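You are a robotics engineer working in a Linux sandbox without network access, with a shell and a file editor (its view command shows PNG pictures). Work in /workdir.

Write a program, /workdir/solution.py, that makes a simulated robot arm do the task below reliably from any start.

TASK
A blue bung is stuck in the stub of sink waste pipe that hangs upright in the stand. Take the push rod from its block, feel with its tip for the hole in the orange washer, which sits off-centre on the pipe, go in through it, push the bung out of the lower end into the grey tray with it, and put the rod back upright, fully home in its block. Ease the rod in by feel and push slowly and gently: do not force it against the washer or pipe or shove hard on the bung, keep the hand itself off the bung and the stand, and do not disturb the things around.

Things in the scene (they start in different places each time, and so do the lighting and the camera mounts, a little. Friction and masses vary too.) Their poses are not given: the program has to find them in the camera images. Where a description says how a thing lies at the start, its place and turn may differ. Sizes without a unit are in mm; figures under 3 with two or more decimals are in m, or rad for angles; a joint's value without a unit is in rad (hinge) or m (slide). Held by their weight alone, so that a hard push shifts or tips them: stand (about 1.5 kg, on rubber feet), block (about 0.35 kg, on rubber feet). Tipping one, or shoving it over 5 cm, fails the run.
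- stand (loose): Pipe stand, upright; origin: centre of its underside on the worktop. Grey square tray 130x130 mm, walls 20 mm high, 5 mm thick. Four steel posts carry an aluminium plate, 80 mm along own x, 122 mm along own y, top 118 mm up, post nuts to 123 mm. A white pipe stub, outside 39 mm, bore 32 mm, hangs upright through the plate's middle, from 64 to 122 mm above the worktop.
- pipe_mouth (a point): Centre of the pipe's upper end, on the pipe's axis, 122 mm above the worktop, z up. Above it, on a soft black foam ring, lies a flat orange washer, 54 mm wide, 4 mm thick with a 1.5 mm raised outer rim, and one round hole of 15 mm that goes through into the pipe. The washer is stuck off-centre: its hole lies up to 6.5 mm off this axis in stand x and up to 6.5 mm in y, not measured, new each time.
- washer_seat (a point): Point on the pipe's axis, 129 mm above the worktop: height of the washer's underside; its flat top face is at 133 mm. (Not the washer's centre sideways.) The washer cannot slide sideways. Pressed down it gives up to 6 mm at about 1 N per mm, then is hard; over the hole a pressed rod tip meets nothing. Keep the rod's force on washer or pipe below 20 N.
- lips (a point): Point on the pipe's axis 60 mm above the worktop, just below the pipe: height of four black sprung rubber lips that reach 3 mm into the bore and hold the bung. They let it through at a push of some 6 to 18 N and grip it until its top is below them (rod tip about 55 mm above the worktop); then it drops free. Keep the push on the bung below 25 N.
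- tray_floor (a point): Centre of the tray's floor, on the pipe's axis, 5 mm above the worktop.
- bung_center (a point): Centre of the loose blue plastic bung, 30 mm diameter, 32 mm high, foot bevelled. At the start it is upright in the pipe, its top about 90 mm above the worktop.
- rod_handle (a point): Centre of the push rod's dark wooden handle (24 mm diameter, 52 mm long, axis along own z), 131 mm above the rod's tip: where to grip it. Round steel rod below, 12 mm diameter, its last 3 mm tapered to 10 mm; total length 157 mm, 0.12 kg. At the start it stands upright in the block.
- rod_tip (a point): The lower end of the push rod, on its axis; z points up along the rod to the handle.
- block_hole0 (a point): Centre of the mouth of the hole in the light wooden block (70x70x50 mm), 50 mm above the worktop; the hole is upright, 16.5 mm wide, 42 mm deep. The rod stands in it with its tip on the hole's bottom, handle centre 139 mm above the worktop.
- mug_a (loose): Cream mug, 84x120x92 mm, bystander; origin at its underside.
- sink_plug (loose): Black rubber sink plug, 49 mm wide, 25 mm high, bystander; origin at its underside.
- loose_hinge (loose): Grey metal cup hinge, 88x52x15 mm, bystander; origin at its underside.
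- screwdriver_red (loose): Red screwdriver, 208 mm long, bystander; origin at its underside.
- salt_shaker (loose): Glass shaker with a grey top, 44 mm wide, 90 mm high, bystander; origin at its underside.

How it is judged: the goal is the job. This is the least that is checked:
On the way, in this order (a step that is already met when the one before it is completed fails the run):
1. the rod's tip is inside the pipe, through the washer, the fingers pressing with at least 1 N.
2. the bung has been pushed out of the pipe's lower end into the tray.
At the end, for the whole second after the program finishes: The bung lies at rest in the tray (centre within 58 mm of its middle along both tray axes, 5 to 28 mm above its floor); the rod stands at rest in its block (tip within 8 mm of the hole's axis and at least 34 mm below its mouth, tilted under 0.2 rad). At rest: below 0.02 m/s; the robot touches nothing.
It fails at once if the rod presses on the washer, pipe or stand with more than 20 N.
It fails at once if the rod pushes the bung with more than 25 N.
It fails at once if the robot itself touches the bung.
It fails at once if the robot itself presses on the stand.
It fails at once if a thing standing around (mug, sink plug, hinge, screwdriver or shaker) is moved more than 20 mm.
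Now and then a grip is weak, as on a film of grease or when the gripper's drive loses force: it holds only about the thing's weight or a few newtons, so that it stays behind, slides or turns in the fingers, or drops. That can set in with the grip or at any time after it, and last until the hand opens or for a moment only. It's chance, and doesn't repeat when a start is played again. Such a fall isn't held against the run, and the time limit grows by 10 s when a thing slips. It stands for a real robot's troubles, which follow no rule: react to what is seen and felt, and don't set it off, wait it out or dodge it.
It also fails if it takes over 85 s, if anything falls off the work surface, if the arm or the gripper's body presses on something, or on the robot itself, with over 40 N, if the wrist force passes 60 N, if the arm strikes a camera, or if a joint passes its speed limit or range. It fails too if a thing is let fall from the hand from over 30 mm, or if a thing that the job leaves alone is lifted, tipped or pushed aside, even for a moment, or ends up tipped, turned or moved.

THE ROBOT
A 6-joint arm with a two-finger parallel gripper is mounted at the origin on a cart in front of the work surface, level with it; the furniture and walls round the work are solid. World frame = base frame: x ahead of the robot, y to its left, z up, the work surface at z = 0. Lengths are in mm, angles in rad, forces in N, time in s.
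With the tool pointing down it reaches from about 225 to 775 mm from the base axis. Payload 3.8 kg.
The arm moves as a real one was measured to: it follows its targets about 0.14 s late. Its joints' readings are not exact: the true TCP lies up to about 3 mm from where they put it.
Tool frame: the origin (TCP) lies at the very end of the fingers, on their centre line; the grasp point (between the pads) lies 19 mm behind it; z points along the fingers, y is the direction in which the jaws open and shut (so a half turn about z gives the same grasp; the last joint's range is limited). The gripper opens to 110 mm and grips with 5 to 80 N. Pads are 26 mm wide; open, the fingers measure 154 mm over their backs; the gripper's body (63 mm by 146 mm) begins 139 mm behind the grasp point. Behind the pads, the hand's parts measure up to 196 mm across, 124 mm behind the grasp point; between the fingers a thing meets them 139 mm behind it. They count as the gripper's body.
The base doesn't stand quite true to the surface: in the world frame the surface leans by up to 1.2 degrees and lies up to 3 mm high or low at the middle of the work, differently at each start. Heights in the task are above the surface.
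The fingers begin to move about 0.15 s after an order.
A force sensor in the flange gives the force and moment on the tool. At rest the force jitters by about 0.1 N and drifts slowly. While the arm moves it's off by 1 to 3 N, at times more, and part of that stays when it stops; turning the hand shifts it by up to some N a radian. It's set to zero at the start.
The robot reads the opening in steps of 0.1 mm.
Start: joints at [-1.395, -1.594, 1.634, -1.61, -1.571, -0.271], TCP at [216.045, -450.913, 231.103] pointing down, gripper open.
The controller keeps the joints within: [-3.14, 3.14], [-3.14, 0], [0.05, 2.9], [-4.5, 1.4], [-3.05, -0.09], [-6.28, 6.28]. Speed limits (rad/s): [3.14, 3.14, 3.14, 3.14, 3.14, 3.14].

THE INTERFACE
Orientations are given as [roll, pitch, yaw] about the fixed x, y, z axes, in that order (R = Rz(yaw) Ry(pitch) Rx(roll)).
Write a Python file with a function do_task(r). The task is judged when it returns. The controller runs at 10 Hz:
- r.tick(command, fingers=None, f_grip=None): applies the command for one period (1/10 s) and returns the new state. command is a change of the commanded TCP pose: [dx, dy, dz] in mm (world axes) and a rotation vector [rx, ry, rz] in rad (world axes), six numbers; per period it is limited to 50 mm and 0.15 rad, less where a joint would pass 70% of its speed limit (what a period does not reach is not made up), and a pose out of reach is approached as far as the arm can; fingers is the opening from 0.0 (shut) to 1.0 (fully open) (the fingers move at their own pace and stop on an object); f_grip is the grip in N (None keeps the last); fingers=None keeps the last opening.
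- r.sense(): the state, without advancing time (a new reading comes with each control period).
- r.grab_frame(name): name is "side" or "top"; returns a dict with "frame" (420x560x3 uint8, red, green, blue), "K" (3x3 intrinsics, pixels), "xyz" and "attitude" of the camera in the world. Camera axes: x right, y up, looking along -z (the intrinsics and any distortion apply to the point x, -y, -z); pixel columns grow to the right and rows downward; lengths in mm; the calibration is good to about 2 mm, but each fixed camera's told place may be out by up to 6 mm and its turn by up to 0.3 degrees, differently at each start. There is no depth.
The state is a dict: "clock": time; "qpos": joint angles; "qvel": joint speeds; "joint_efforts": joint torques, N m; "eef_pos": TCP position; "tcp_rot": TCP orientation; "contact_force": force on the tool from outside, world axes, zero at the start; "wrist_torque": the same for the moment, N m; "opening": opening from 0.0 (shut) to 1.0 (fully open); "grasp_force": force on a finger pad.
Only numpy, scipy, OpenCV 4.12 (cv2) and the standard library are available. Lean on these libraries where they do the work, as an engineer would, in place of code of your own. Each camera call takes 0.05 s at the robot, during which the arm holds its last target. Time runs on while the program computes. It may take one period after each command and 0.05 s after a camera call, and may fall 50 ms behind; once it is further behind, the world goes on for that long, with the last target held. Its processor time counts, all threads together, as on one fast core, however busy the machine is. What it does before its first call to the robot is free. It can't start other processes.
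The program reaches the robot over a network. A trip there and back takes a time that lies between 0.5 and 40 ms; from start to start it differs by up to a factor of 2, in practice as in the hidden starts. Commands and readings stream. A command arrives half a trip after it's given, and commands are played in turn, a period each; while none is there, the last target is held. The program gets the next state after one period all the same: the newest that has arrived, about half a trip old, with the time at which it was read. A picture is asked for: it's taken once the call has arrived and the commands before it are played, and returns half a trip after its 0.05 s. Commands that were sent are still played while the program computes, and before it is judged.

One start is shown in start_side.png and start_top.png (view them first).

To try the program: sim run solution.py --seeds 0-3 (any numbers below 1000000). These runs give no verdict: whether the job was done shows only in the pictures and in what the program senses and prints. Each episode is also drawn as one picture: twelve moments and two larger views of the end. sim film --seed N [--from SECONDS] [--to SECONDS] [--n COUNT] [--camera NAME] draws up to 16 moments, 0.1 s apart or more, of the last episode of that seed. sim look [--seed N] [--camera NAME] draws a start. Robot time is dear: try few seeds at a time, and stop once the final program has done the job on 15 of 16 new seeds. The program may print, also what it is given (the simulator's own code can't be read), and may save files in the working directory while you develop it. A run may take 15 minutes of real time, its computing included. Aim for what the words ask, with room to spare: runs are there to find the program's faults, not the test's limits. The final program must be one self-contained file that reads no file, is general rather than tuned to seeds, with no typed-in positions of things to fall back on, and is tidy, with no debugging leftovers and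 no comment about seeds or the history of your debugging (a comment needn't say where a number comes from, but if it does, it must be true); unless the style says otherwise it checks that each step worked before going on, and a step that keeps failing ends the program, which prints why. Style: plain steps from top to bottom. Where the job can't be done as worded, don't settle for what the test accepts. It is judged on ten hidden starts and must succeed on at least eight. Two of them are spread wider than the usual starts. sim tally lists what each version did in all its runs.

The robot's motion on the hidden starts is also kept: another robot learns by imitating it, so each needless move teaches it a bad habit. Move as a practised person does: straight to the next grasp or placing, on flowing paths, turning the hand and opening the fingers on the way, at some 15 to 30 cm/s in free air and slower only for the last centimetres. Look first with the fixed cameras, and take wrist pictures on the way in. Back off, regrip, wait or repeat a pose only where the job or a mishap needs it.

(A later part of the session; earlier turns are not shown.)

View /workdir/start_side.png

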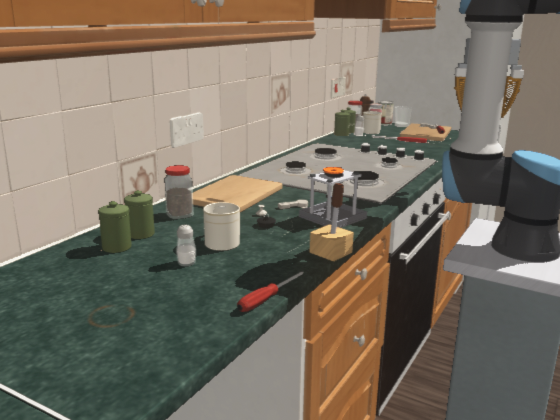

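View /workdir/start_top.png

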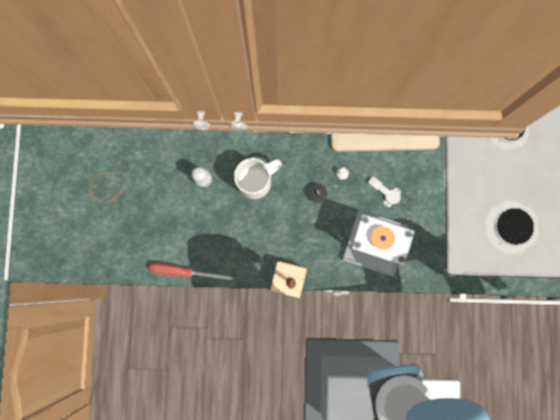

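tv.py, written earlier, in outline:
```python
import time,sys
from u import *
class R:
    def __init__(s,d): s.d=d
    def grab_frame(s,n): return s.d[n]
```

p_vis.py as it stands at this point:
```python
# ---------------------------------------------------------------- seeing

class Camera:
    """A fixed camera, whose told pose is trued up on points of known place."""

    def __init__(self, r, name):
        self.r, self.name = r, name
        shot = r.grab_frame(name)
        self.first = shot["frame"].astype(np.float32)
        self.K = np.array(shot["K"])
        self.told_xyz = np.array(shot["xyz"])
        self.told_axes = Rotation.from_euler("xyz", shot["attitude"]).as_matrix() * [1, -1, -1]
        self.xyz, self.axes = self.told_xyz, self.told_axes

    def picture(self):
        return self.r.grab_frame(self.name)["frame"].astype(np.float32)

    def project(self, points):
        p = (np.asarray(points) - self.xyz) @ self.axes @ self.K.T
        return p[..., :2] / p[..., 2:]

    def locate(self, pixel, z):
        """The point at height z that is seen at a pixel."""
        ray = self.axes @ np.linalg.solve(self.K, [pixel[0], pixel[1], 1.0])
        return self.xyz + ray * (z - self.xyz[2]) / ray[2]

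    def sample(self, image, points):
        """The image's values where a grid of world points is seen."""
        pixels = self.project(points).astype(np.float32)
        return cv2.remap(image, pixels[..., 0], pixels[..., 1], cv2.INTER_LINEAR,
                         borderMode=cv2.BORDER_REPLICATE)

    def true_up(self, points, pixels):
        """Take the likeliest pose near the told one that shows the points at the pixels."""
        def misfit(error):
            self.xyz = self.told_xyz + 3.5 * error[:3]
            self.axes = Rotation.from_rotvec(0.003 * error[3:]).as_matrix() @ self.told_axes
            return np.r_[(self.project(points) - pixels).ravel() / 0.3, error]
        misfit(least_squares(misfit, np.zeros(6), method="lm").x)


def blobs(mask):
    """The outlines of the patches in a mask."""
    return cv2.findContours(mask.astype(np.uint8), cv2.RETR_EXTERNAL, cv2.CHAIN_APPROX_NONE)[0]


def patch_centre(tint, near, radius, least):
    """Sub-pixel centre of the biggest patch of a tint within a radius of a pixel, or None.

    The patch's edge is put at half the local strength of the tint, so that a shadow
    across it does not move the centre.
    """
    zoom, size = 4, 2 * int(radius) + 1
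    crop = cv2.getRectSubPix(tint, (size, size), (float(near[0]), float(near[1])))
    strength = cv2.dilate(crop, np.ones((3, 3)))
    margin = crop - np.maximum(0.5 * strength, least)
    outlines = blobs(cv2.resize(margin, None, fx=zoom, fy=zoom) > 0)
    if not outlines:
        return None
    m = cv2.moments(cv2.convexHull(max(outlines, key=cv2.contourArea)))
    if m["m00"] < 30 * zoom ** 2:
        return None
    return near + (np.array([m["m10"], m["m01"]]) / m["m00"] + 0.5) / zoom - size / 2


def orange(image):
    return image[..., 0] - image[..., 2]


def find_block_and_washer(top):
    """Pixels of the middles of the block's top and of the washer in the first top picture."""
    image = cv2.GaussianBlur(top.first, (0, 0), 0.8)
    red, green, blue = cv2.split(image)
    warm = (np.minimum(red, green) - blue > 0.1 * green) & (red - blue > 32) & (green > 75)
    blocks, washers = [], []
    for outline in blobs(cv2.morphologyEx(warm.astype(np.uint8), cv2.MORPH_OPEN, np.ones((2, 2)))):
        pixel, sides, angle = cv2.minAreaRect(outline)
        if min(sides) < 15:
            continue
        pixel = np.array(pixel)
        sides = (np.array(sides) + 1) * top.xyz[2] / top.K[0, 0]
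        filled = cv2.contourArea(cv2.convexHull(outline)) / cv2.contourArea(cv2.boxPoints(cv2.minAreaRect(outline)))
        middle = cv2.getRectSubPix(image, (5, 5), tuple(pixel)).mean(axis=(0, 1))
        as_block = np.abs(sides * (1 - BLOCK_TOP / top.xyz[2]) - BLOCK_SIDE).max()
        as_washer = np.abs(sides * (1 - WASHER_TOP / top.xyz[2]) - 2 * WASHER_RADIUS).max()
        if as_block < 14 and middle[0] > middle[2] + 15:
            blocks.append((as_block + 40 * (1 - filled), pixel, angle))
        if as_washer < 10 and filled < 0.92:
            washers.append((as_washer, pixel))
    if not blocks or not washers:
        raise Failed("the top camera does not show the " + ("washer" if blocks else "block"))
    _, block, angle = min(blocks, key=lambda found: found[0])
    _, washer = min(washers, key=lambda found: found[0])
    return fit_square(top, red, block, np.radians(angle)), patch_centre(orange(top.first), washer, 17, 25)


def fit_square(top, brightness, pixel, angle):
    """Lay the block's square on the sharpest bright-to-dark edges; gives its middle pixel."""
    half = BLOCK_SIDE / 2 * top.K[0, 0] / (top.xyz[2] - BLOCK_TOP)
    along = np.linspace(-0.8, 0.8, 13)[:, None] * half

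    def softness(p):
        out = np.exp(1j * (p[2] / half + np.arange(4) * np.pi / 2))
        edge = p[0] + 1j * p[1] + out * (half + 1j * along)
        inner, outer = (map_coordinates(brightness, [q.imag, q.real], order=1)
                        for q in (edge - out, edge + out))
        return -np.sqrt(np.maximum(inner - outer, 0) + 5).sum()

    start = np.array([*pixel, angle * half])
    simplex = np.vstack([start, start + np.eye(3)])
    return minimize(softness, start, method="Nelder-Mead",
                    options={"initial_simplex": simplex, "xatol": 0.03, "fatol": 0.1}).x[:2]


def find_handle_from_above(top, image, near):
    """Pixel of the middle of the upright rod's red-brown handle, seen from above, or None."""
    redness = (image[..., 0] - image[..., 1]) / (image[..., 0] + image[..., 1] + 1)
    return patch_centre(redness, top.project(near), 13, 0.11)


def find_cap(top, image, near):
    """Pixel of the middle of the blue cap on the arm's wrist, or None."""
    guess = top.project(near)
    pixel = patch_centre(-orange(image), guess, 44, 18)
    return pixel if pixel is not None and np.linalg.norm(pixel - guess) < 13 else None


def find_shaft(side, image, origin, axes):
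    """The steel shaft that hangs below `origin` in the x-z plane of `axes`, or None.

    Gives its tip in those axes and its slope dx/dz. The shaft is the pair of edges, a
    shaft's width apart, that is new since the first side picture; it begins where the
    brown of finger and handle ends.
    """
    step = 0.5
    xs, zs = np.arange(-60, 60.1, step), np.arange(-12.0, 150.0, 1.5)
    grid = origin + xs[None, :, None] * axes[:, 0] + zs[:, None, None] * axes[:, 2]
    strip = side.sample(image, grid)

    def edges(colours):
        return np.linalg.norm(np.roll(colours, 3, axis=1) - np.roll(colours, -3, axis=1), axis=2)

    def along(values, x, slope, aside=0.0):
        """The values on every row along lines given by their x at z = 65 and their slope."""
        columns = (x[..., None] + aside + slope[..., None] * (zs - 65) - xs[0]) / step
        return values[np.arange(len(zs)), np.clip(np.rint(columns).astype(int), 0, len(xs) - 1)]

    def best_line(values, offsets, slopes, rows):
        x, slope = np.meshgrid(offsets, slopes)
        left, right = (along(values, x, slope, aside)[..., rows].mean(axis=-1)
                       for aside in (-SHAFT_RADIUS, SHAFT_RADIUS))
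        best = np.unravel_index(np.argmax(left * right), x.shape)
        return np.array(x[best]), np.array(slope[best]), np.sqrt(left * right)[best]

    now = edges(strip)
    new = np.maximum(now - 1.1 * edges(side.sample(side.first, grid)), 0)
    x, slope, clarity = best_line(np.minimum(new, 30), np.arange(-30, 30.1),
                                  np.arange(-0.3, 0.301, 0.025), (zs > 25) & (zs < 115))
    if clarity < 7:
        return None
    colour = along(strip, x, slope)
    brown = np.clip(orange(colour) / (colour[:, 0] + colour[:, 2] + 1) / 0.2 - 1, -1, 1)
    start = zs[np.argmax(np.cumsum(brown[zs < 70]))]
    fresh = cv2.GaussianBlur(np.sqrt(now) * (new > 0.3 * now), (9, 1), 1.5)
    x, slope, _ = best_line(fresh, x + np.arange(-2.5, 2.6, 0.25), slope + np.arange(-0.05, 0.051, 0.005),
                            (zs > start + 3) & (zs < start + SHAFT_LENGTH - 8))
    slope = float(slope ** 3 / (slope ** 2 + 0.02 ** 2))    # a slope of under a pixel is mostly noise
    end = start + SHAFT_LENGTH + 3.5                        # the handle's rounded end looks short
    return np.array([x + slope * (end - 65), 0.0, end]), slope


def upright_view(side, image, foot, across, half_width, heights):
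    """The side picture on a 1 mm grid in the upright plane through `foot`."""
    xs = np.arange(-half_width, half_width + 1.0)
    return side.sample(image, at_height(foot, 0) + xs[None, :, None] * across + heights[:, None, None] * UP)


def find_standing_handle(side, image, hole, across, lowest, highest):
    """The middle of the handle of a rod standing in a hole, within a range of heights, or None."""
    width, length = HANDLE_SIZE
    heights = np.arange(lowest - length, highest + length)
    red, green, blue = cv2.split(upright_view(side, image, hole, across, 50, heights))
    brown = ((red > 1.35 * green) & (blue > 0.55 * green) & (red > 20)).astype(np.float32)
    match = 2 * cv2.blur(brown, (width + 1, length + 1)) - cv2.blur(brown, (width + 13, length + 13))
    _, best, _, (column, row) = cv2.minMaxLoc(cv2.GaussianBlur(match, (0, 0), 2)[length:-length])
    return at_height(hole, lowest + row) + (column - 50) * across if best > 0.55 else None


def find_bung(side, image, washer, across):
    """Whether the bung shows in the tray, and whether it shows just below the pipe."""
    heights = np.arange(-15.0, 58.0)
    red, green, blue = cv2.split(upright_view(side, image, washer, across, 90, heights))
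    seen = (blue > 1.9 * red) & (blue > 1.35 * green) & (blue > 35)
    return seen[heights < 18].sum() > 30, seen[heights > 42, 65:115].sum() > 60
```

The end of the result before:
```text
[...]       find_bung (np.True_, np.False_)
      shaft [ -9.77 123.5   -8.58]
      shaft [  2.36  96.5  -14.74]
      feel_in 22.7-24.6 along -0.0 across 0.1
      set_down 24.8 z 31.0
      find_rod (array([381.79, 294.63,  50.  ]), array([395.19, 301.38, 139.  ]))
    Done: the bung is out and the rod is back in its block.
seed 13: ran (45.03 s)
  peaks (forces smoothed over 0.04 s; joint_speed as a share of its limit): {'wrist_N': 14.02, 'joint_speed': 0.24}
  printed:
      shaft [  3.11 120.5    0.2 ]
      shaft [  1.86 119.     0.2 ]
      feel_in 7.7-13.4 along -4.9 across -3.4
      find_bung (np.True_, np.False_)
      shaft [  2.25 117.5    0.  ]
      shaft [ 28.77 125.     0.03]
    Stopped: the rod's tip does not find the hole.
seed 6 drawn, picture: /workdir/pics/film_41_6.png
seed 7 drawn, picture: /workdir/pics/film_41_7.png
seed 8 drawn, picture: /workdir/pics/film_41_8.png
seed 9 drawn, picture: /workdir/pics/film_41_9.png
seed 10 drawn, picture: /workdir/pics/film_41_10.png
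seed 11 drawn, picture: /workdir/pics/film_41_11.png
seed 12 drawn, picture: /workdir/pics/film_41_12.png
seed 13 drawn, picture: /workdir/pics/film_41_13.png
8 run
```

```bash
cd /workdir; python3 pl.py rec/v2_006* rec/v2_008* rec/v2_010* rec/v2_012* rec/v2_013*
```

View /workdir/pics/a.png

View /workdir/pics/b.png

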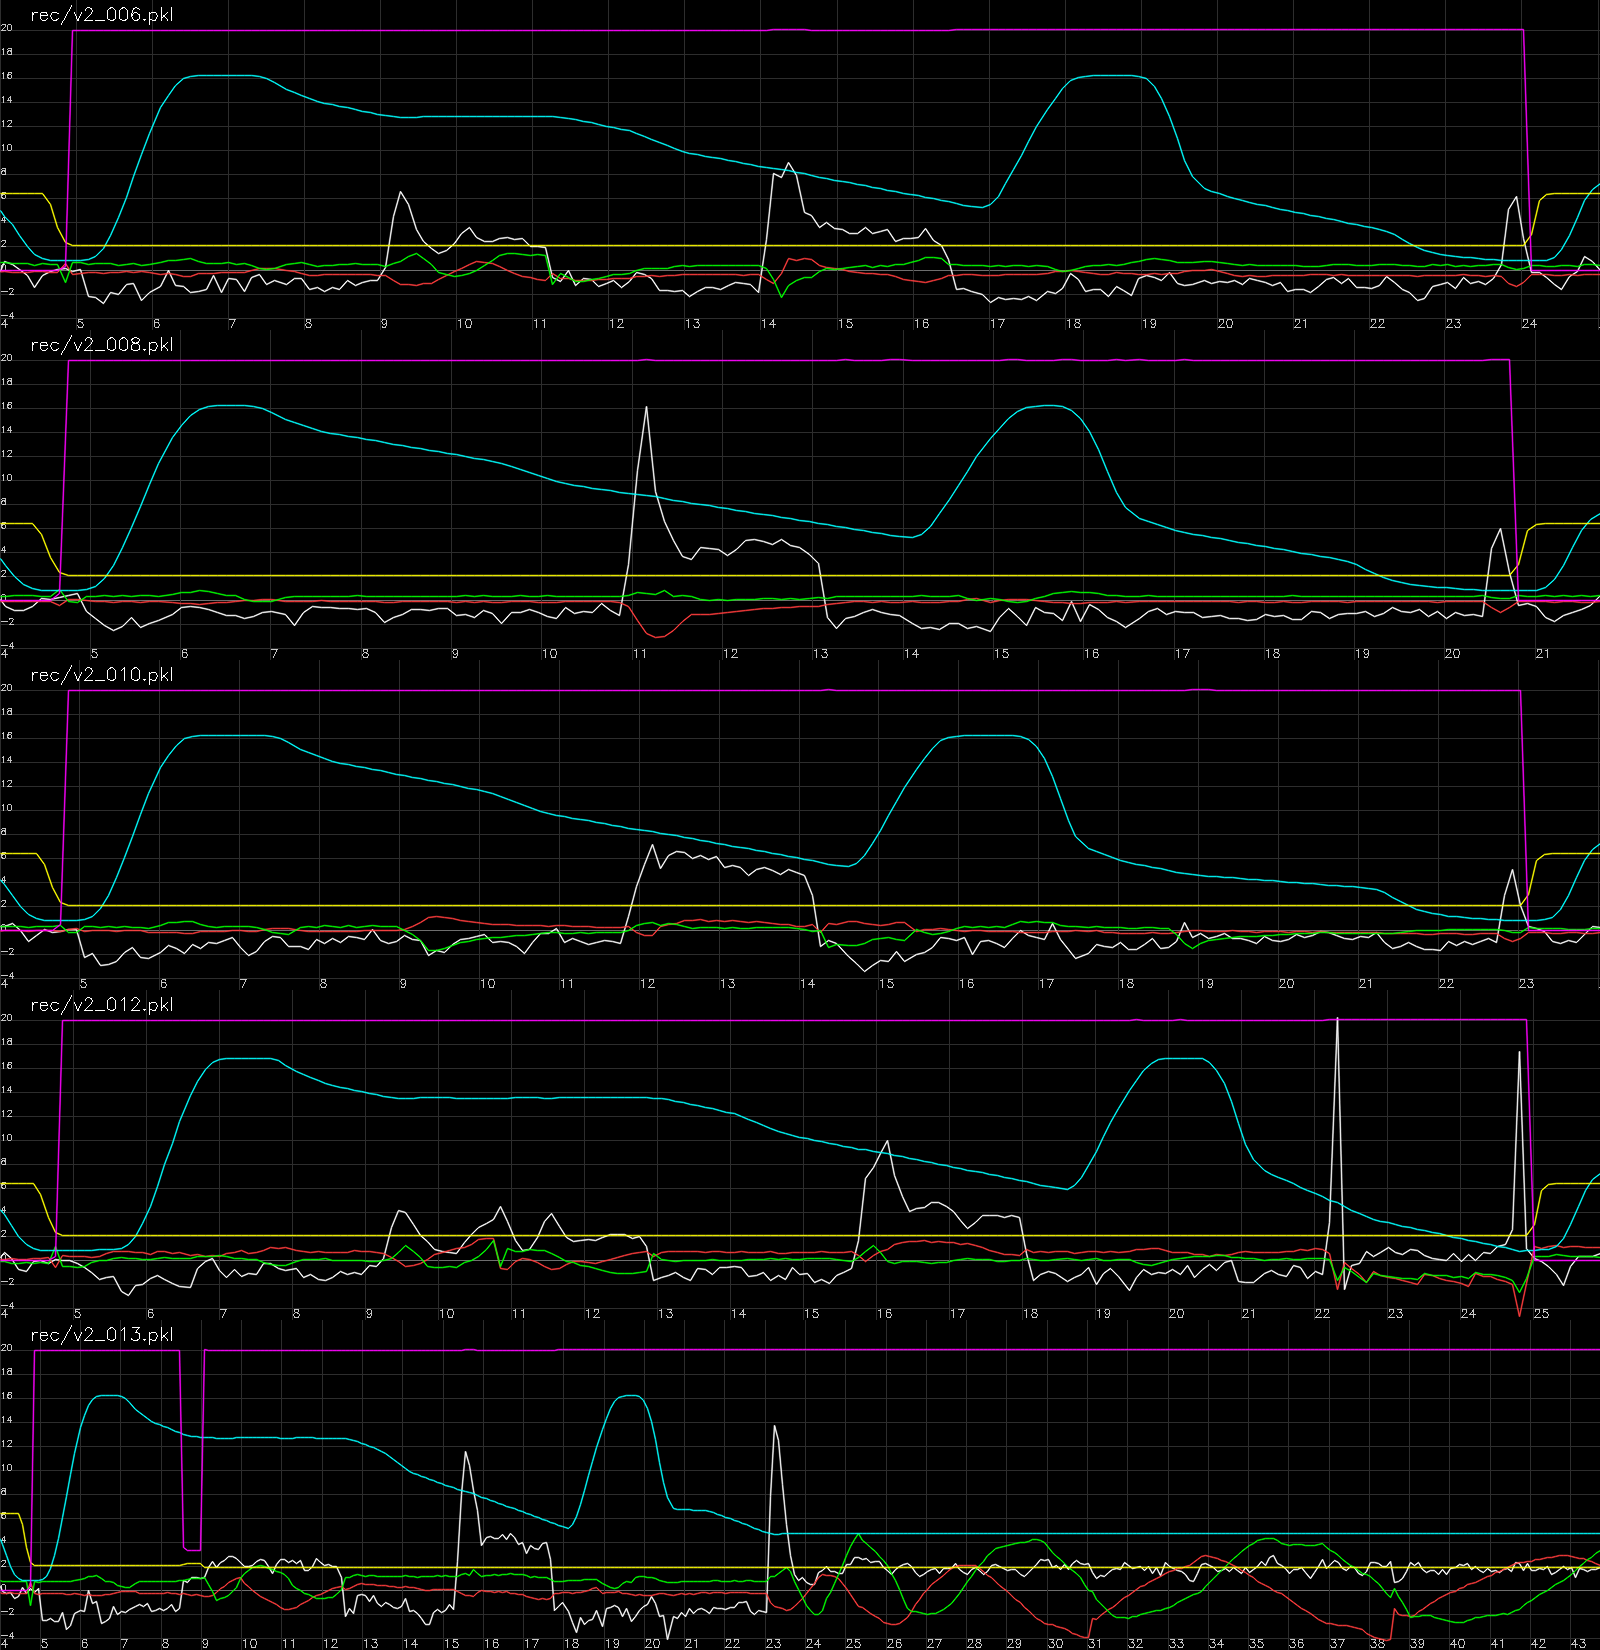

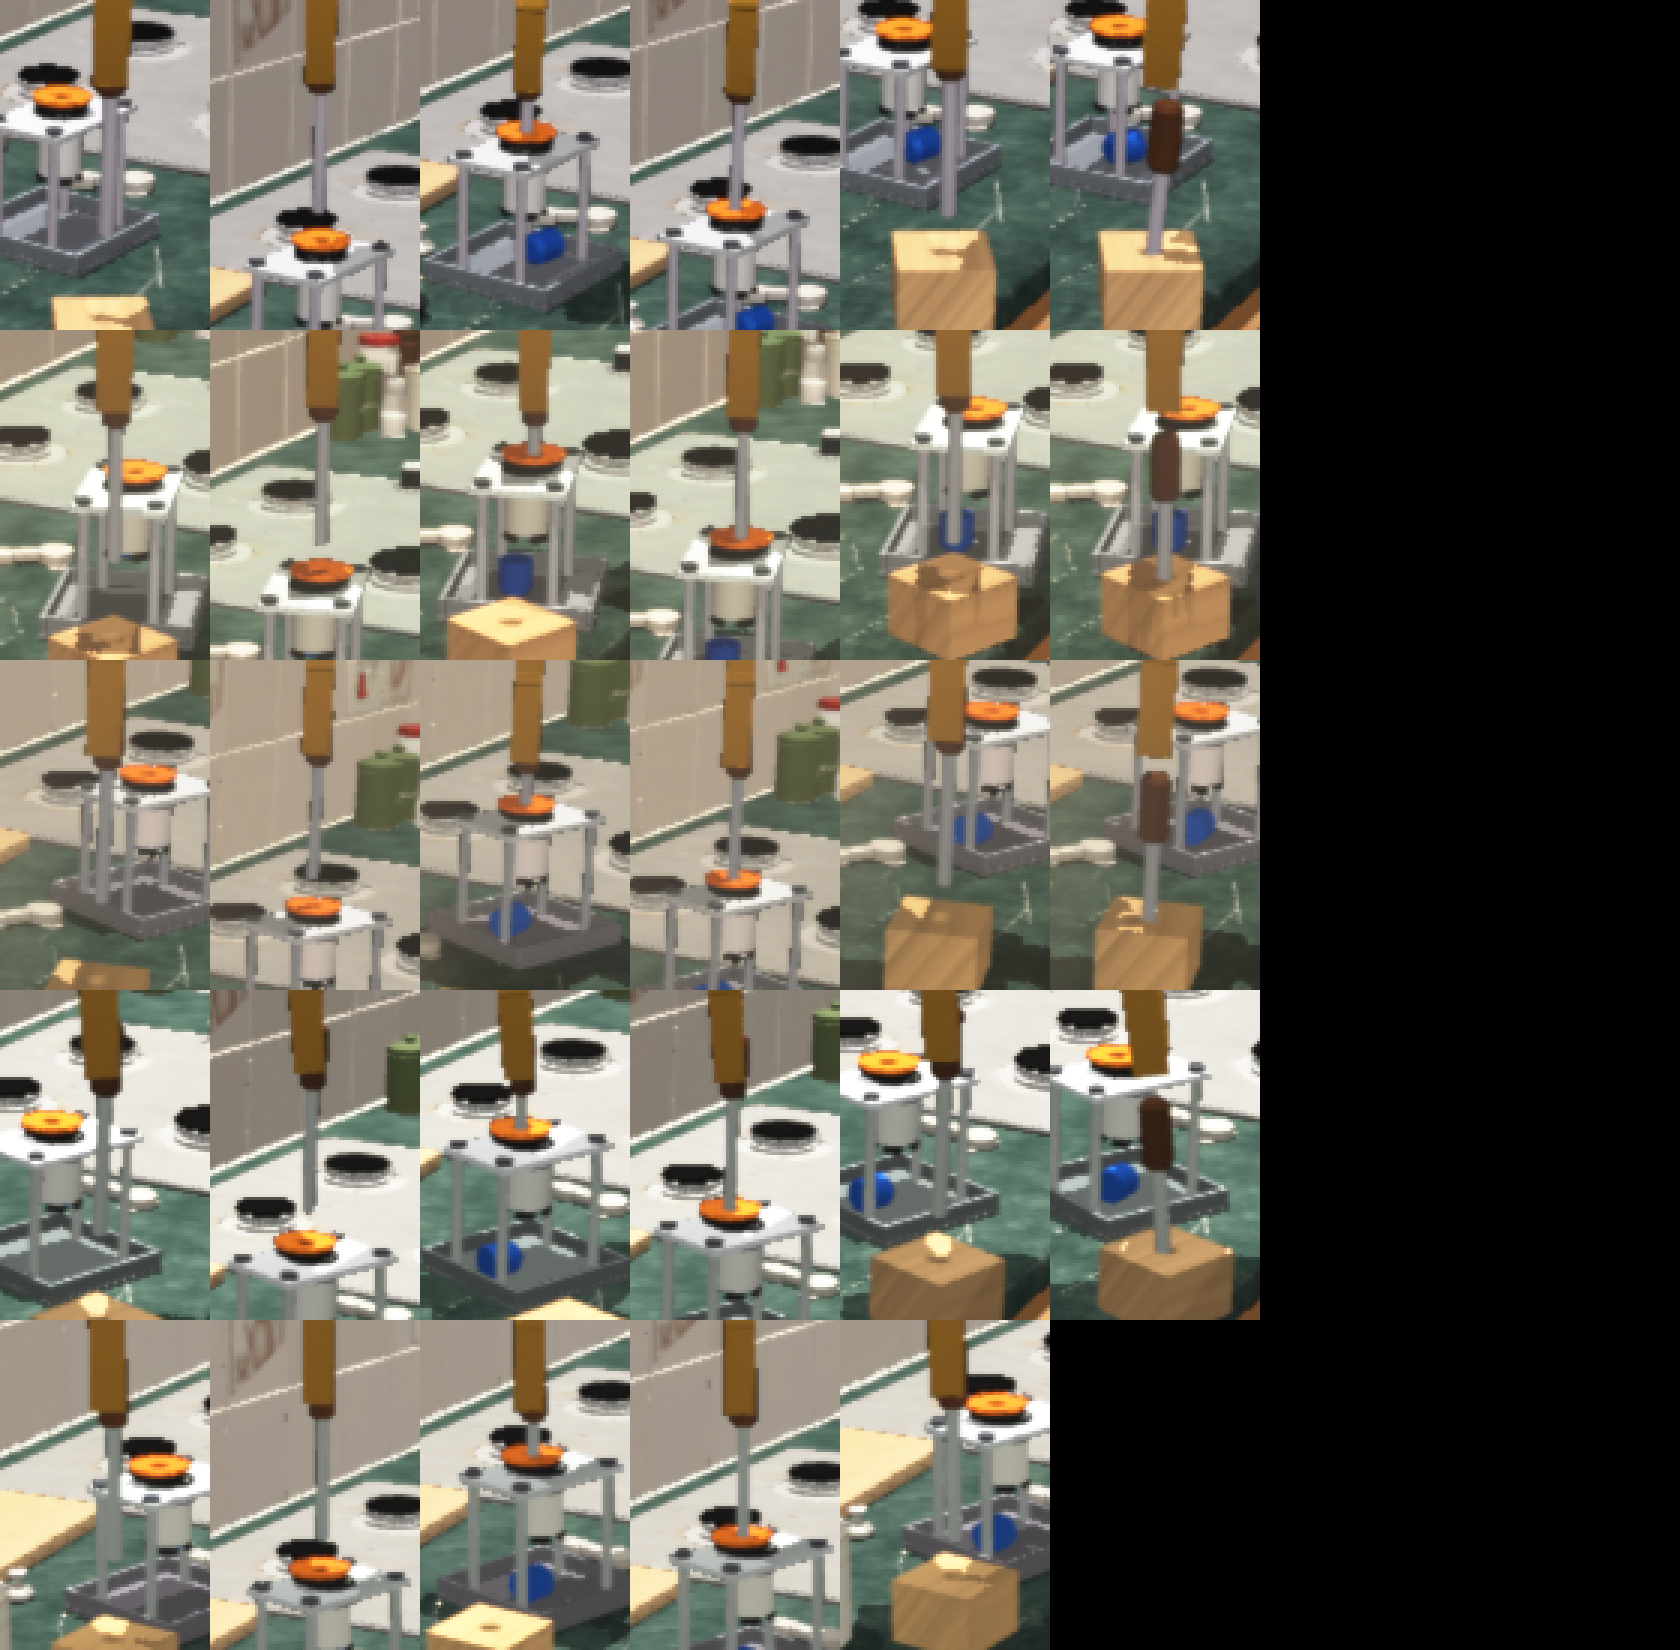

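```bash
cd /workdir; python3 - <<'E'
s=open('p_vis.py').read()
s=s.replace('''        self.K = np.array(shot["K"])''','''        self.backgrounds = [self.first]
        self.K = np.array(shot["K"])''')
s=s.replace('''    new = np.maximum(now - 1.1 * edges(side.sample(side.first, grid)), 0)
''','''    old = np.min([edges(side.sample(background, grid)) for background in side.backgrounds], axis=0)
    new = np.maximum(now - 1.1 * old, 0)
''')
s=s.replace("that is new since the first side picture;","that the background does not have;")
open('p_vis.py','w').write(s)
E
cat > tv3.py <<'E'
from tv import *
def tcp_at(d,f):
    a=d['log'][f['i']-1]; b=f['state']; late=min(.05/(b['clock']-a['clock']+1e-9),1); return b['eef_pos']+late*(a['eef_pos']-b['eef_pos']),Rotation.from_euler('xyz',b['tcp_rot']).as_matrix()
ims=[]
for fn in sorted(glob.glob(sys.argv[1])):
    d=pickle.load(open(fn,'rb'))
    F=d['frames']; side=Camera(R({'side':F[1]}),'side');top=Camera(R({'top':F[0]}),'top')
    b,w=find_block_and_washer(top)
    t,A=tcp_at(d,F[2]); P=t-A[:,2]*377; top.true_up([P],[find_cap(top,F[2]['frame'].astype(np.float32),P)]); W=top.locate(w,133);B=top.locate(b,50)
    pw=patch_centre(orange(side.first),side.project(W),20,45); print(fn,W,'side px',pw-side.project(W))
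    side.true_up([W],[pw])
    al=unit(at_height((B+W)/2-side.xyz,0)); ac=np.cross(al,UP)
    S=[f for f in F[3:] if f['name']=='side']
    for k,f in enumerate(S[:5]):
        im=f['frame'].astype(np.float32)
        if k==2: side.backgrounds.append(im); continue
        t,A=tcp_at(d,f); o=find_shaft(side,im,t,A); print('   ',k,np.r_[o[0][[0,2]],o[1]*100])
        pts=[side.project(t+A@(o[0]+[e-o[1]*z,0,-z])) for z in np.linspace(0,105,8) for e in (-6,6)]
        ims.append(draw(side,im,t-UP*65,pts,10,5,36))
    if len(sys.argv)>2:
      L=d['log']; i0=S[1]['i']; i1=S[2]['i']; M0=np.mean([s['wrist_torque'] for s in L[i0+2:i0+5]],0);F0=np.mean([s['contact_force'] for s in L[i0+2:i0+5]],0)
      p0=L[i0+6]['eef_pos']
      for s in L[i0+6:i1-25:2]:
        m=s['wrist_torque']-M0; fl=np.array([-m[1],m[0],0])/.36; p=s['eef_pos']-p0
        print('      z %.1f  pos %.1f %.1f  F %.1f %.1f  fz %.1f'%(s['eef_pos'][2]-119,p@al,p@ac,fl@al,fl@ac,s['contact_force'][2]-F0[2]))
cv2.imwrite('pics/a.png',mont(ims,16))
E
python3 tv3.py 'rec/v2_0[01][236].pkl' x; python3 tv3.py 'rec/v2*'
```

View /workdir/pics/a.png

```text
rec/v2_006.pkl [556.72  90.02 133.  ] side px [ 0.7 -0.7]
    0 [  0.82 119.     1.52]
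    1 [  0.35 116.     2.64]
    3 [ -1.55 117.5   -1.52]
    4 [  0.48 119.     3.2 ]
      z 137.7  pos 0.0 0.0  F 0.1 0.1  fz -0.2
      z 135.1  pos -0.0 0.0  F -0.0 -0.0  fz 0.3
      z 132.5  pos 0.0 0.0  F -0.0 -0.0  fz 0.2
      z 129.9  pos 0.0 0.0  F -0.0 0.0  fz 0.4
      z 127.6  pos 0.1 -0.2  F -0.3 0.4  fz 5.7
      z 126.8  pos 0.3 -0.1  F -1.0 0.4  fz 6.7
      z 127.9  pos 0.9 -0.3  F -0.8 0.4  fz 3.7
      z 128.2  pos 0.7 -1.1  F 0.4 0.6  fz 2.7
      z 128.0  pos -0.6 -1.6  F 1.0 0.2  fz 3.4
      z 127.8  pos -1.9 -1.2  F 1.0 -0.4  fz 4.8
      z 128.0  pos -2.7 -0.1  F 0.5 -0.8  fz 3.6
      z 128.1  pos -2.6 1.2  F -0.3 -0.9  fz 3.9
      z 128.0  pos -1.6 2.2  F -0.8 -0.5  fz 3.8
      z 128.0  pos -0.1 2.8  F -0.8 -0.1  fz 3.2
      z 127.9  pos 1.7 2.7  F -0.8 0.1  fz 3.1
      z 127.3  pos 3.3 2.4  F 0.5 0.6  fz 0.3
      z 125.1  pos 3.8 2.4  F 1.0 1.1  fz -0.0
      z 122.5  pos 3.9 2.4  F 0.9 1.0  fz 0.5
      z 119.9  pos 3.9 2.5  F 0.6 0.8  fz 0.1
      z 117.3  pos 4.0 2.6  F 0.6 0.6  fz -0.2
      z 113.8  pos 4.0 2.6  F 0.4 0.4  fz 1.1
      z 108.9  pos 4.0 2.7  F 0.2 0.2  fz 0.6
      z 103.9  pos 4.0 2.7  F 0.3 0.2  fz -0.4
      z 99.1  pos 4.0 2.7  F 0.1 -0.0  fz -0.4
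      z 96.1  pos 4.0 2.7  F 0.0 0.0  fz -0.5
      z 93.7  pos 4.0 2.7  F 0.1 0.0  fz -0.2
      z 91.3  pos 4.0 2.7  F 0.1 0.0  fz -0.0
      z 88.9  pos 4.0 2.7  F 0.0 0.1  fz 0.2
      z 86.5  pos 4.0 2.7  F 0.1 0.0  fz -0.6
      z 84.8  pos 4.3 2.4  F 0.8 1.2  fz 9.3
rec/v2_012.pkl [516.02 110.74 133.  ] side px [-1.51 -0.87]
    0 [ -8.27 125.    -7.53]
    1 [-10.02 123.5   -8.58]
    3 [ -9.77 123.5   -8.58]
    4 [ -8.65 125.    -8.58]
      z 144.1  pos 0.0 0.0  F 0.1 0.0  fz 0.5
      z 141.5  pos -0.0 0.0  F 0.2 -0.0  fz 0.5
      z 138.9  pos -0.0 0.0  F 0.2 0.0  fz 1.0
      z 136.3  pos 0.0 -0.0  F 0.1 0.1  fz 1.6
      z 134.7  pos 0.2 0.0  F -0.8 0.5  fz 5.6
      z 135.0  pos 0.9 -0.3  F -1.0 0.7  fz 4.5
      z 135.5  pos 0.7 -1.1  F 0.2 0.8  fz 3.1
      z 135.5  pos -0.7 -1.5  F 0.6 0.3  fz 2.2
      z 135.0  pos -2.1 -1.1  F 0.7 0.0  fz 2.1
      z 134.4  pos -2.8 -0.0  F 0.4 -0.5  fz 3.6
      z 134.2  pos -2.6 1.1  F -0.2 -1.3  fz 4.5
      z 134.5  pos -1.5 2.3  F -0.1 1.4  fz 6.0
      z 135.1  pos -0.1 2.9  F -0.9 0.4  fz 3.2
      z 135.4  pos 1.7 2.8  F -1.0 0.2  fz 2.4
      z 135.0  pos 3.2 2.2  F -1.2 0.7  fz 4.8
      z 135.1  pos 4.4 1.2  F -0.7 1.1  fz 4.3
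      z 135.5  pos 4.9 -0.1  F -0.1 0.8  fz 3.1
      z 135.4  pos 4.9 -1.4  F 0.2 1.0  fz 3.2
      z 135.3  pos 4.2 -2.6  F 0.5 1.1  fz 3.4
      z 135.2  pos 3.1 -3.6  F 0.8 0.9  fz 3.6
      z 135.2  pos 1.5 -4.3  F 1.0 0.6  fz 3.3
      z 135.1  pos -0.3 -4.6  F 0.9 0.4  fz 2.7
      z 134.5  pos -2.2 -4.4  F 0.0 -0.0  fz 0.0
      z 132.3  pos -2.6 -4.3  F 0.2 0.0  fz 0.5
      z 129.8  pos -2.6 -4.3  F 0.1 -0.0  fz -0.2
      z 127.2  pos -2.6 -4.3  F 0.1 0.0  fz 0.7
      z 124.6  pos -2.6 -4.3  F 0.1 0.0  fz 0.9
      z 121.8  pos -2.6 -4.3  F 0.1 0.0  fz 1.0
      z 117.3  pos -2.6 -4.3  F 0.0 0.0  fz 0.1
      z 112.4  pos -2.6 -4.3  F 0.0 0.0  fz 0.4
      z 107.4  pos -2.6 -4.3  F 0.0 0.1  fz 0.2
      z 103.4  pos -2.6 -4.3  F 0.0 0.0  fz 0.9
      z 100.8  pos -2.6 -4.3  F -0.0 -0.0  fz 0.4
      z 98.4  pos -2.6 -4.3  F -0.1 -0.1  fz -0.1
      z 96.0  pos -2.6 -4.3  F 0.0 0.1  fz 0.2
      z 93.6  pos -2.6 -4.3  F 0.2 0.1  fz 0.8
      z 91.7  pos -2.5 -4.6  F -0.9 0.4  fz 8.3
rec/v2_013.pkl [556.06  89.22 133.  ] side px [1.12 1.04]
    0 [  3.11 120.5    0.2 ]
    1 [  1.86 119.     0.2 ]
    3 [  2.28 117.5    0.54]
    4 [ 17.96 120.5    2.64]
      z 137.7  pos 0.0 0.0  F -0.0 0.0  fz -0.1
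      z 135.1  pos -0.0 -0.0  F 0.0 -0.0  fz -0.0
      z 132.5  pos -0.0 0.0  F -0.0 -0.0  fz -0.3
      z 130.0  pos 0.0 -0.0  F -0.1 -0.0  fz 2.3
      z 128.2  pos 0.3 0.1  F -0.2 0.0  fz 2.5
      z 127.4  pos 1.0 -0.3  F -0.3 0.0  fz 2.4
      z 126.9  pos 0.7 -1.2  F 0.1 0.4  fz 3.3
      z 126.6  pos -0.5 -1.6  F 1.4 0.7  fz 3.3
      z 126.5  pos -1.9 -1.1  F 1.4 0.1  fz 3.9
      z 126.6  pos -2.6 -0.0  F 1.2 -0.5  fz 4.3
      z 126.8  pos -2.5 1.1  F 0.4 -1.2  fz 3.8
      z 126.9  pos -1.6 2.2  F -0.5 -0.9  fz 3.4
      z 126.8  pos -0.0 2.7  F -1.1 -0.6  fz 3.8
      z 126.7  pos 1.7 2.7  F -1.3 -0.2  fz 3.9
      z 126.8  pos 3.2 2.1  F -1.2 0.2  fz 2.8
      z 126.6  pos 4.4 1.1  F -1.2 0.6  fz 4.0
      z 126.6  pos 4.9 -0.1  F -0.9 1.0  fz 3.7
      z 126.7  pos 4.9 -1.4  F -0.0 1.3  fz 3.6
      z 126.7  pos 4.3 -2.7  F 0.5 1.1  fz 3.0
      z 126.7  pos 3.1 -3.7  F 0.9 0.9  fz 3.4
      z 126.6  pos 1.6 -4.3  F 1.2 0.7  fz 3.8
      z 126.6  pos -0.2 -4.6  F 1.3 0.4  fz 3.6
      z 126.5  pos -2.0 -4.4  F 1.2 0.1  fz 3.4
      z 126.1  pos -4.0 -3.8  F -0.1 -0.4  fz -0.8
      z 124.8  pos -4.9 -3.4  F -0.1 -0.8  fz -0.5
      z 122.3  pos -4.9 -3.4  F -0.0 -0.9  fz 1.1
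      z 119.7  pos -4.9 -3.4  F -0.0 -0.9  fz 0.5
      z 117.1  pos -4.9 -3.5  F -0.1 -0.8  fz 0.3
      z 113.5  pos -4.9 -3.5  F -0.0 -0.7  fz 0.4
      z 108.6  pos -5.0 -3.6  F -0.1 -0.7  fz -0.0
      z 103.6  pos -5.0 -3.6  F -0.1 -0.6  fz 0.1
      z 98.8  pos -5.0 -3.6  F -0.1 -0.6  fz -0.4
      z 95.9  pos -5.0 -3.6  F -0.1 -0.5  fz -0.5
      z 93.4  pos -5.0 -3.6  F -0.2 -0.4  fz -1.4
      z 91.0  pos -5.0 -3.6  F -0.2 -0.5  fz -0.5
      z 88.6  pos -5.0 -3.6  F -0.2 -0.5  fz -0.4
      z 86.2  pos -5.0 -3.6  F -0.2 -0.5  fz 0.2
      z 84.0  pos -4.9 -3.7  F -0.3 -0.4  fz 3.8
rec/v2_006.pkl [556.72  90.02 133.  ] side px [ 0.7 -0.7]
    0 [  0.82 119.     1.52]
    1 [  0.35 116.     2.64]
    3 [ -1.55 117.5   -1.52]
    4 [  0.48 119.     3.2 ]
rec/v2_007.pkl [468.84  10.34 133.  ] side px [-0.39  1.69]
    0 [ -1.02 117.5   -0.03]
    1 [ -2.35 114.5   -0.2 ]
    3 [ -2.1 114.5  -0.2]
    4 [ -1.28 117.5   -0.54]
rec/v2_008.pkl [459.31 102.34 133.  ] side px [ 2.27 -2.36]
    0 [  0.48 122.    -0.03]
    1 [  1.05 120.5    0.54]
    3 [  0.82 122.     1.  ]
    4 [  1.25 120.5    0.  ]
rec/v2_009.pkl [477.67  -4.81 133.  ] side px [-3.47  4.58]
    0 [  1.61 122.     0.2 ]
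    1 [  1.6  120.5    1.52]
    3 [  1.11 120.5    0.2 ]
    4 [  1.8  120.5    0.54]
rec/v2_010.pkl [545.29  -3.24 133.  ] side px [-1.06  2.54]
    0 [  2.61 119.     0.2 ]
    1 [  0.75 117.5    0.  ]
    3 [  1.78 117.5    1.  ]
    4 [  2.52 117.5    0.03]
rec/v2_011.pkl [474.28  62.27 133.  ] side px [-4.46 -0.44]
    0 [  0.48 122.    -0.03]
    1 [ -0.69 120.5    1.  ]
    3 [ -0.23 122.     0.03]
    4 [ -0.85 120.5   -1.52]
rec/v2_012.pkl [516.02 110.74 133.  ] side px [-1.51 -0.87]
    0 [ -8.27 125.    -7.53]
    1 [-10.02 123.5   -8.58]
    3 [ -9.77 123.5   -8.58]
    4 [ -8.65 125.    -8.58]
rec/v2_013.pkl [556.06  89.22 133.  ] side px [1.12 1.04]
    0 [  3.11 120.5    0.2 ]
    1 [  1.86 119.     0.2 ]
    3 [  2.28 117.5    0.54]
    4 [ 17.96 120.5    2.64]
```

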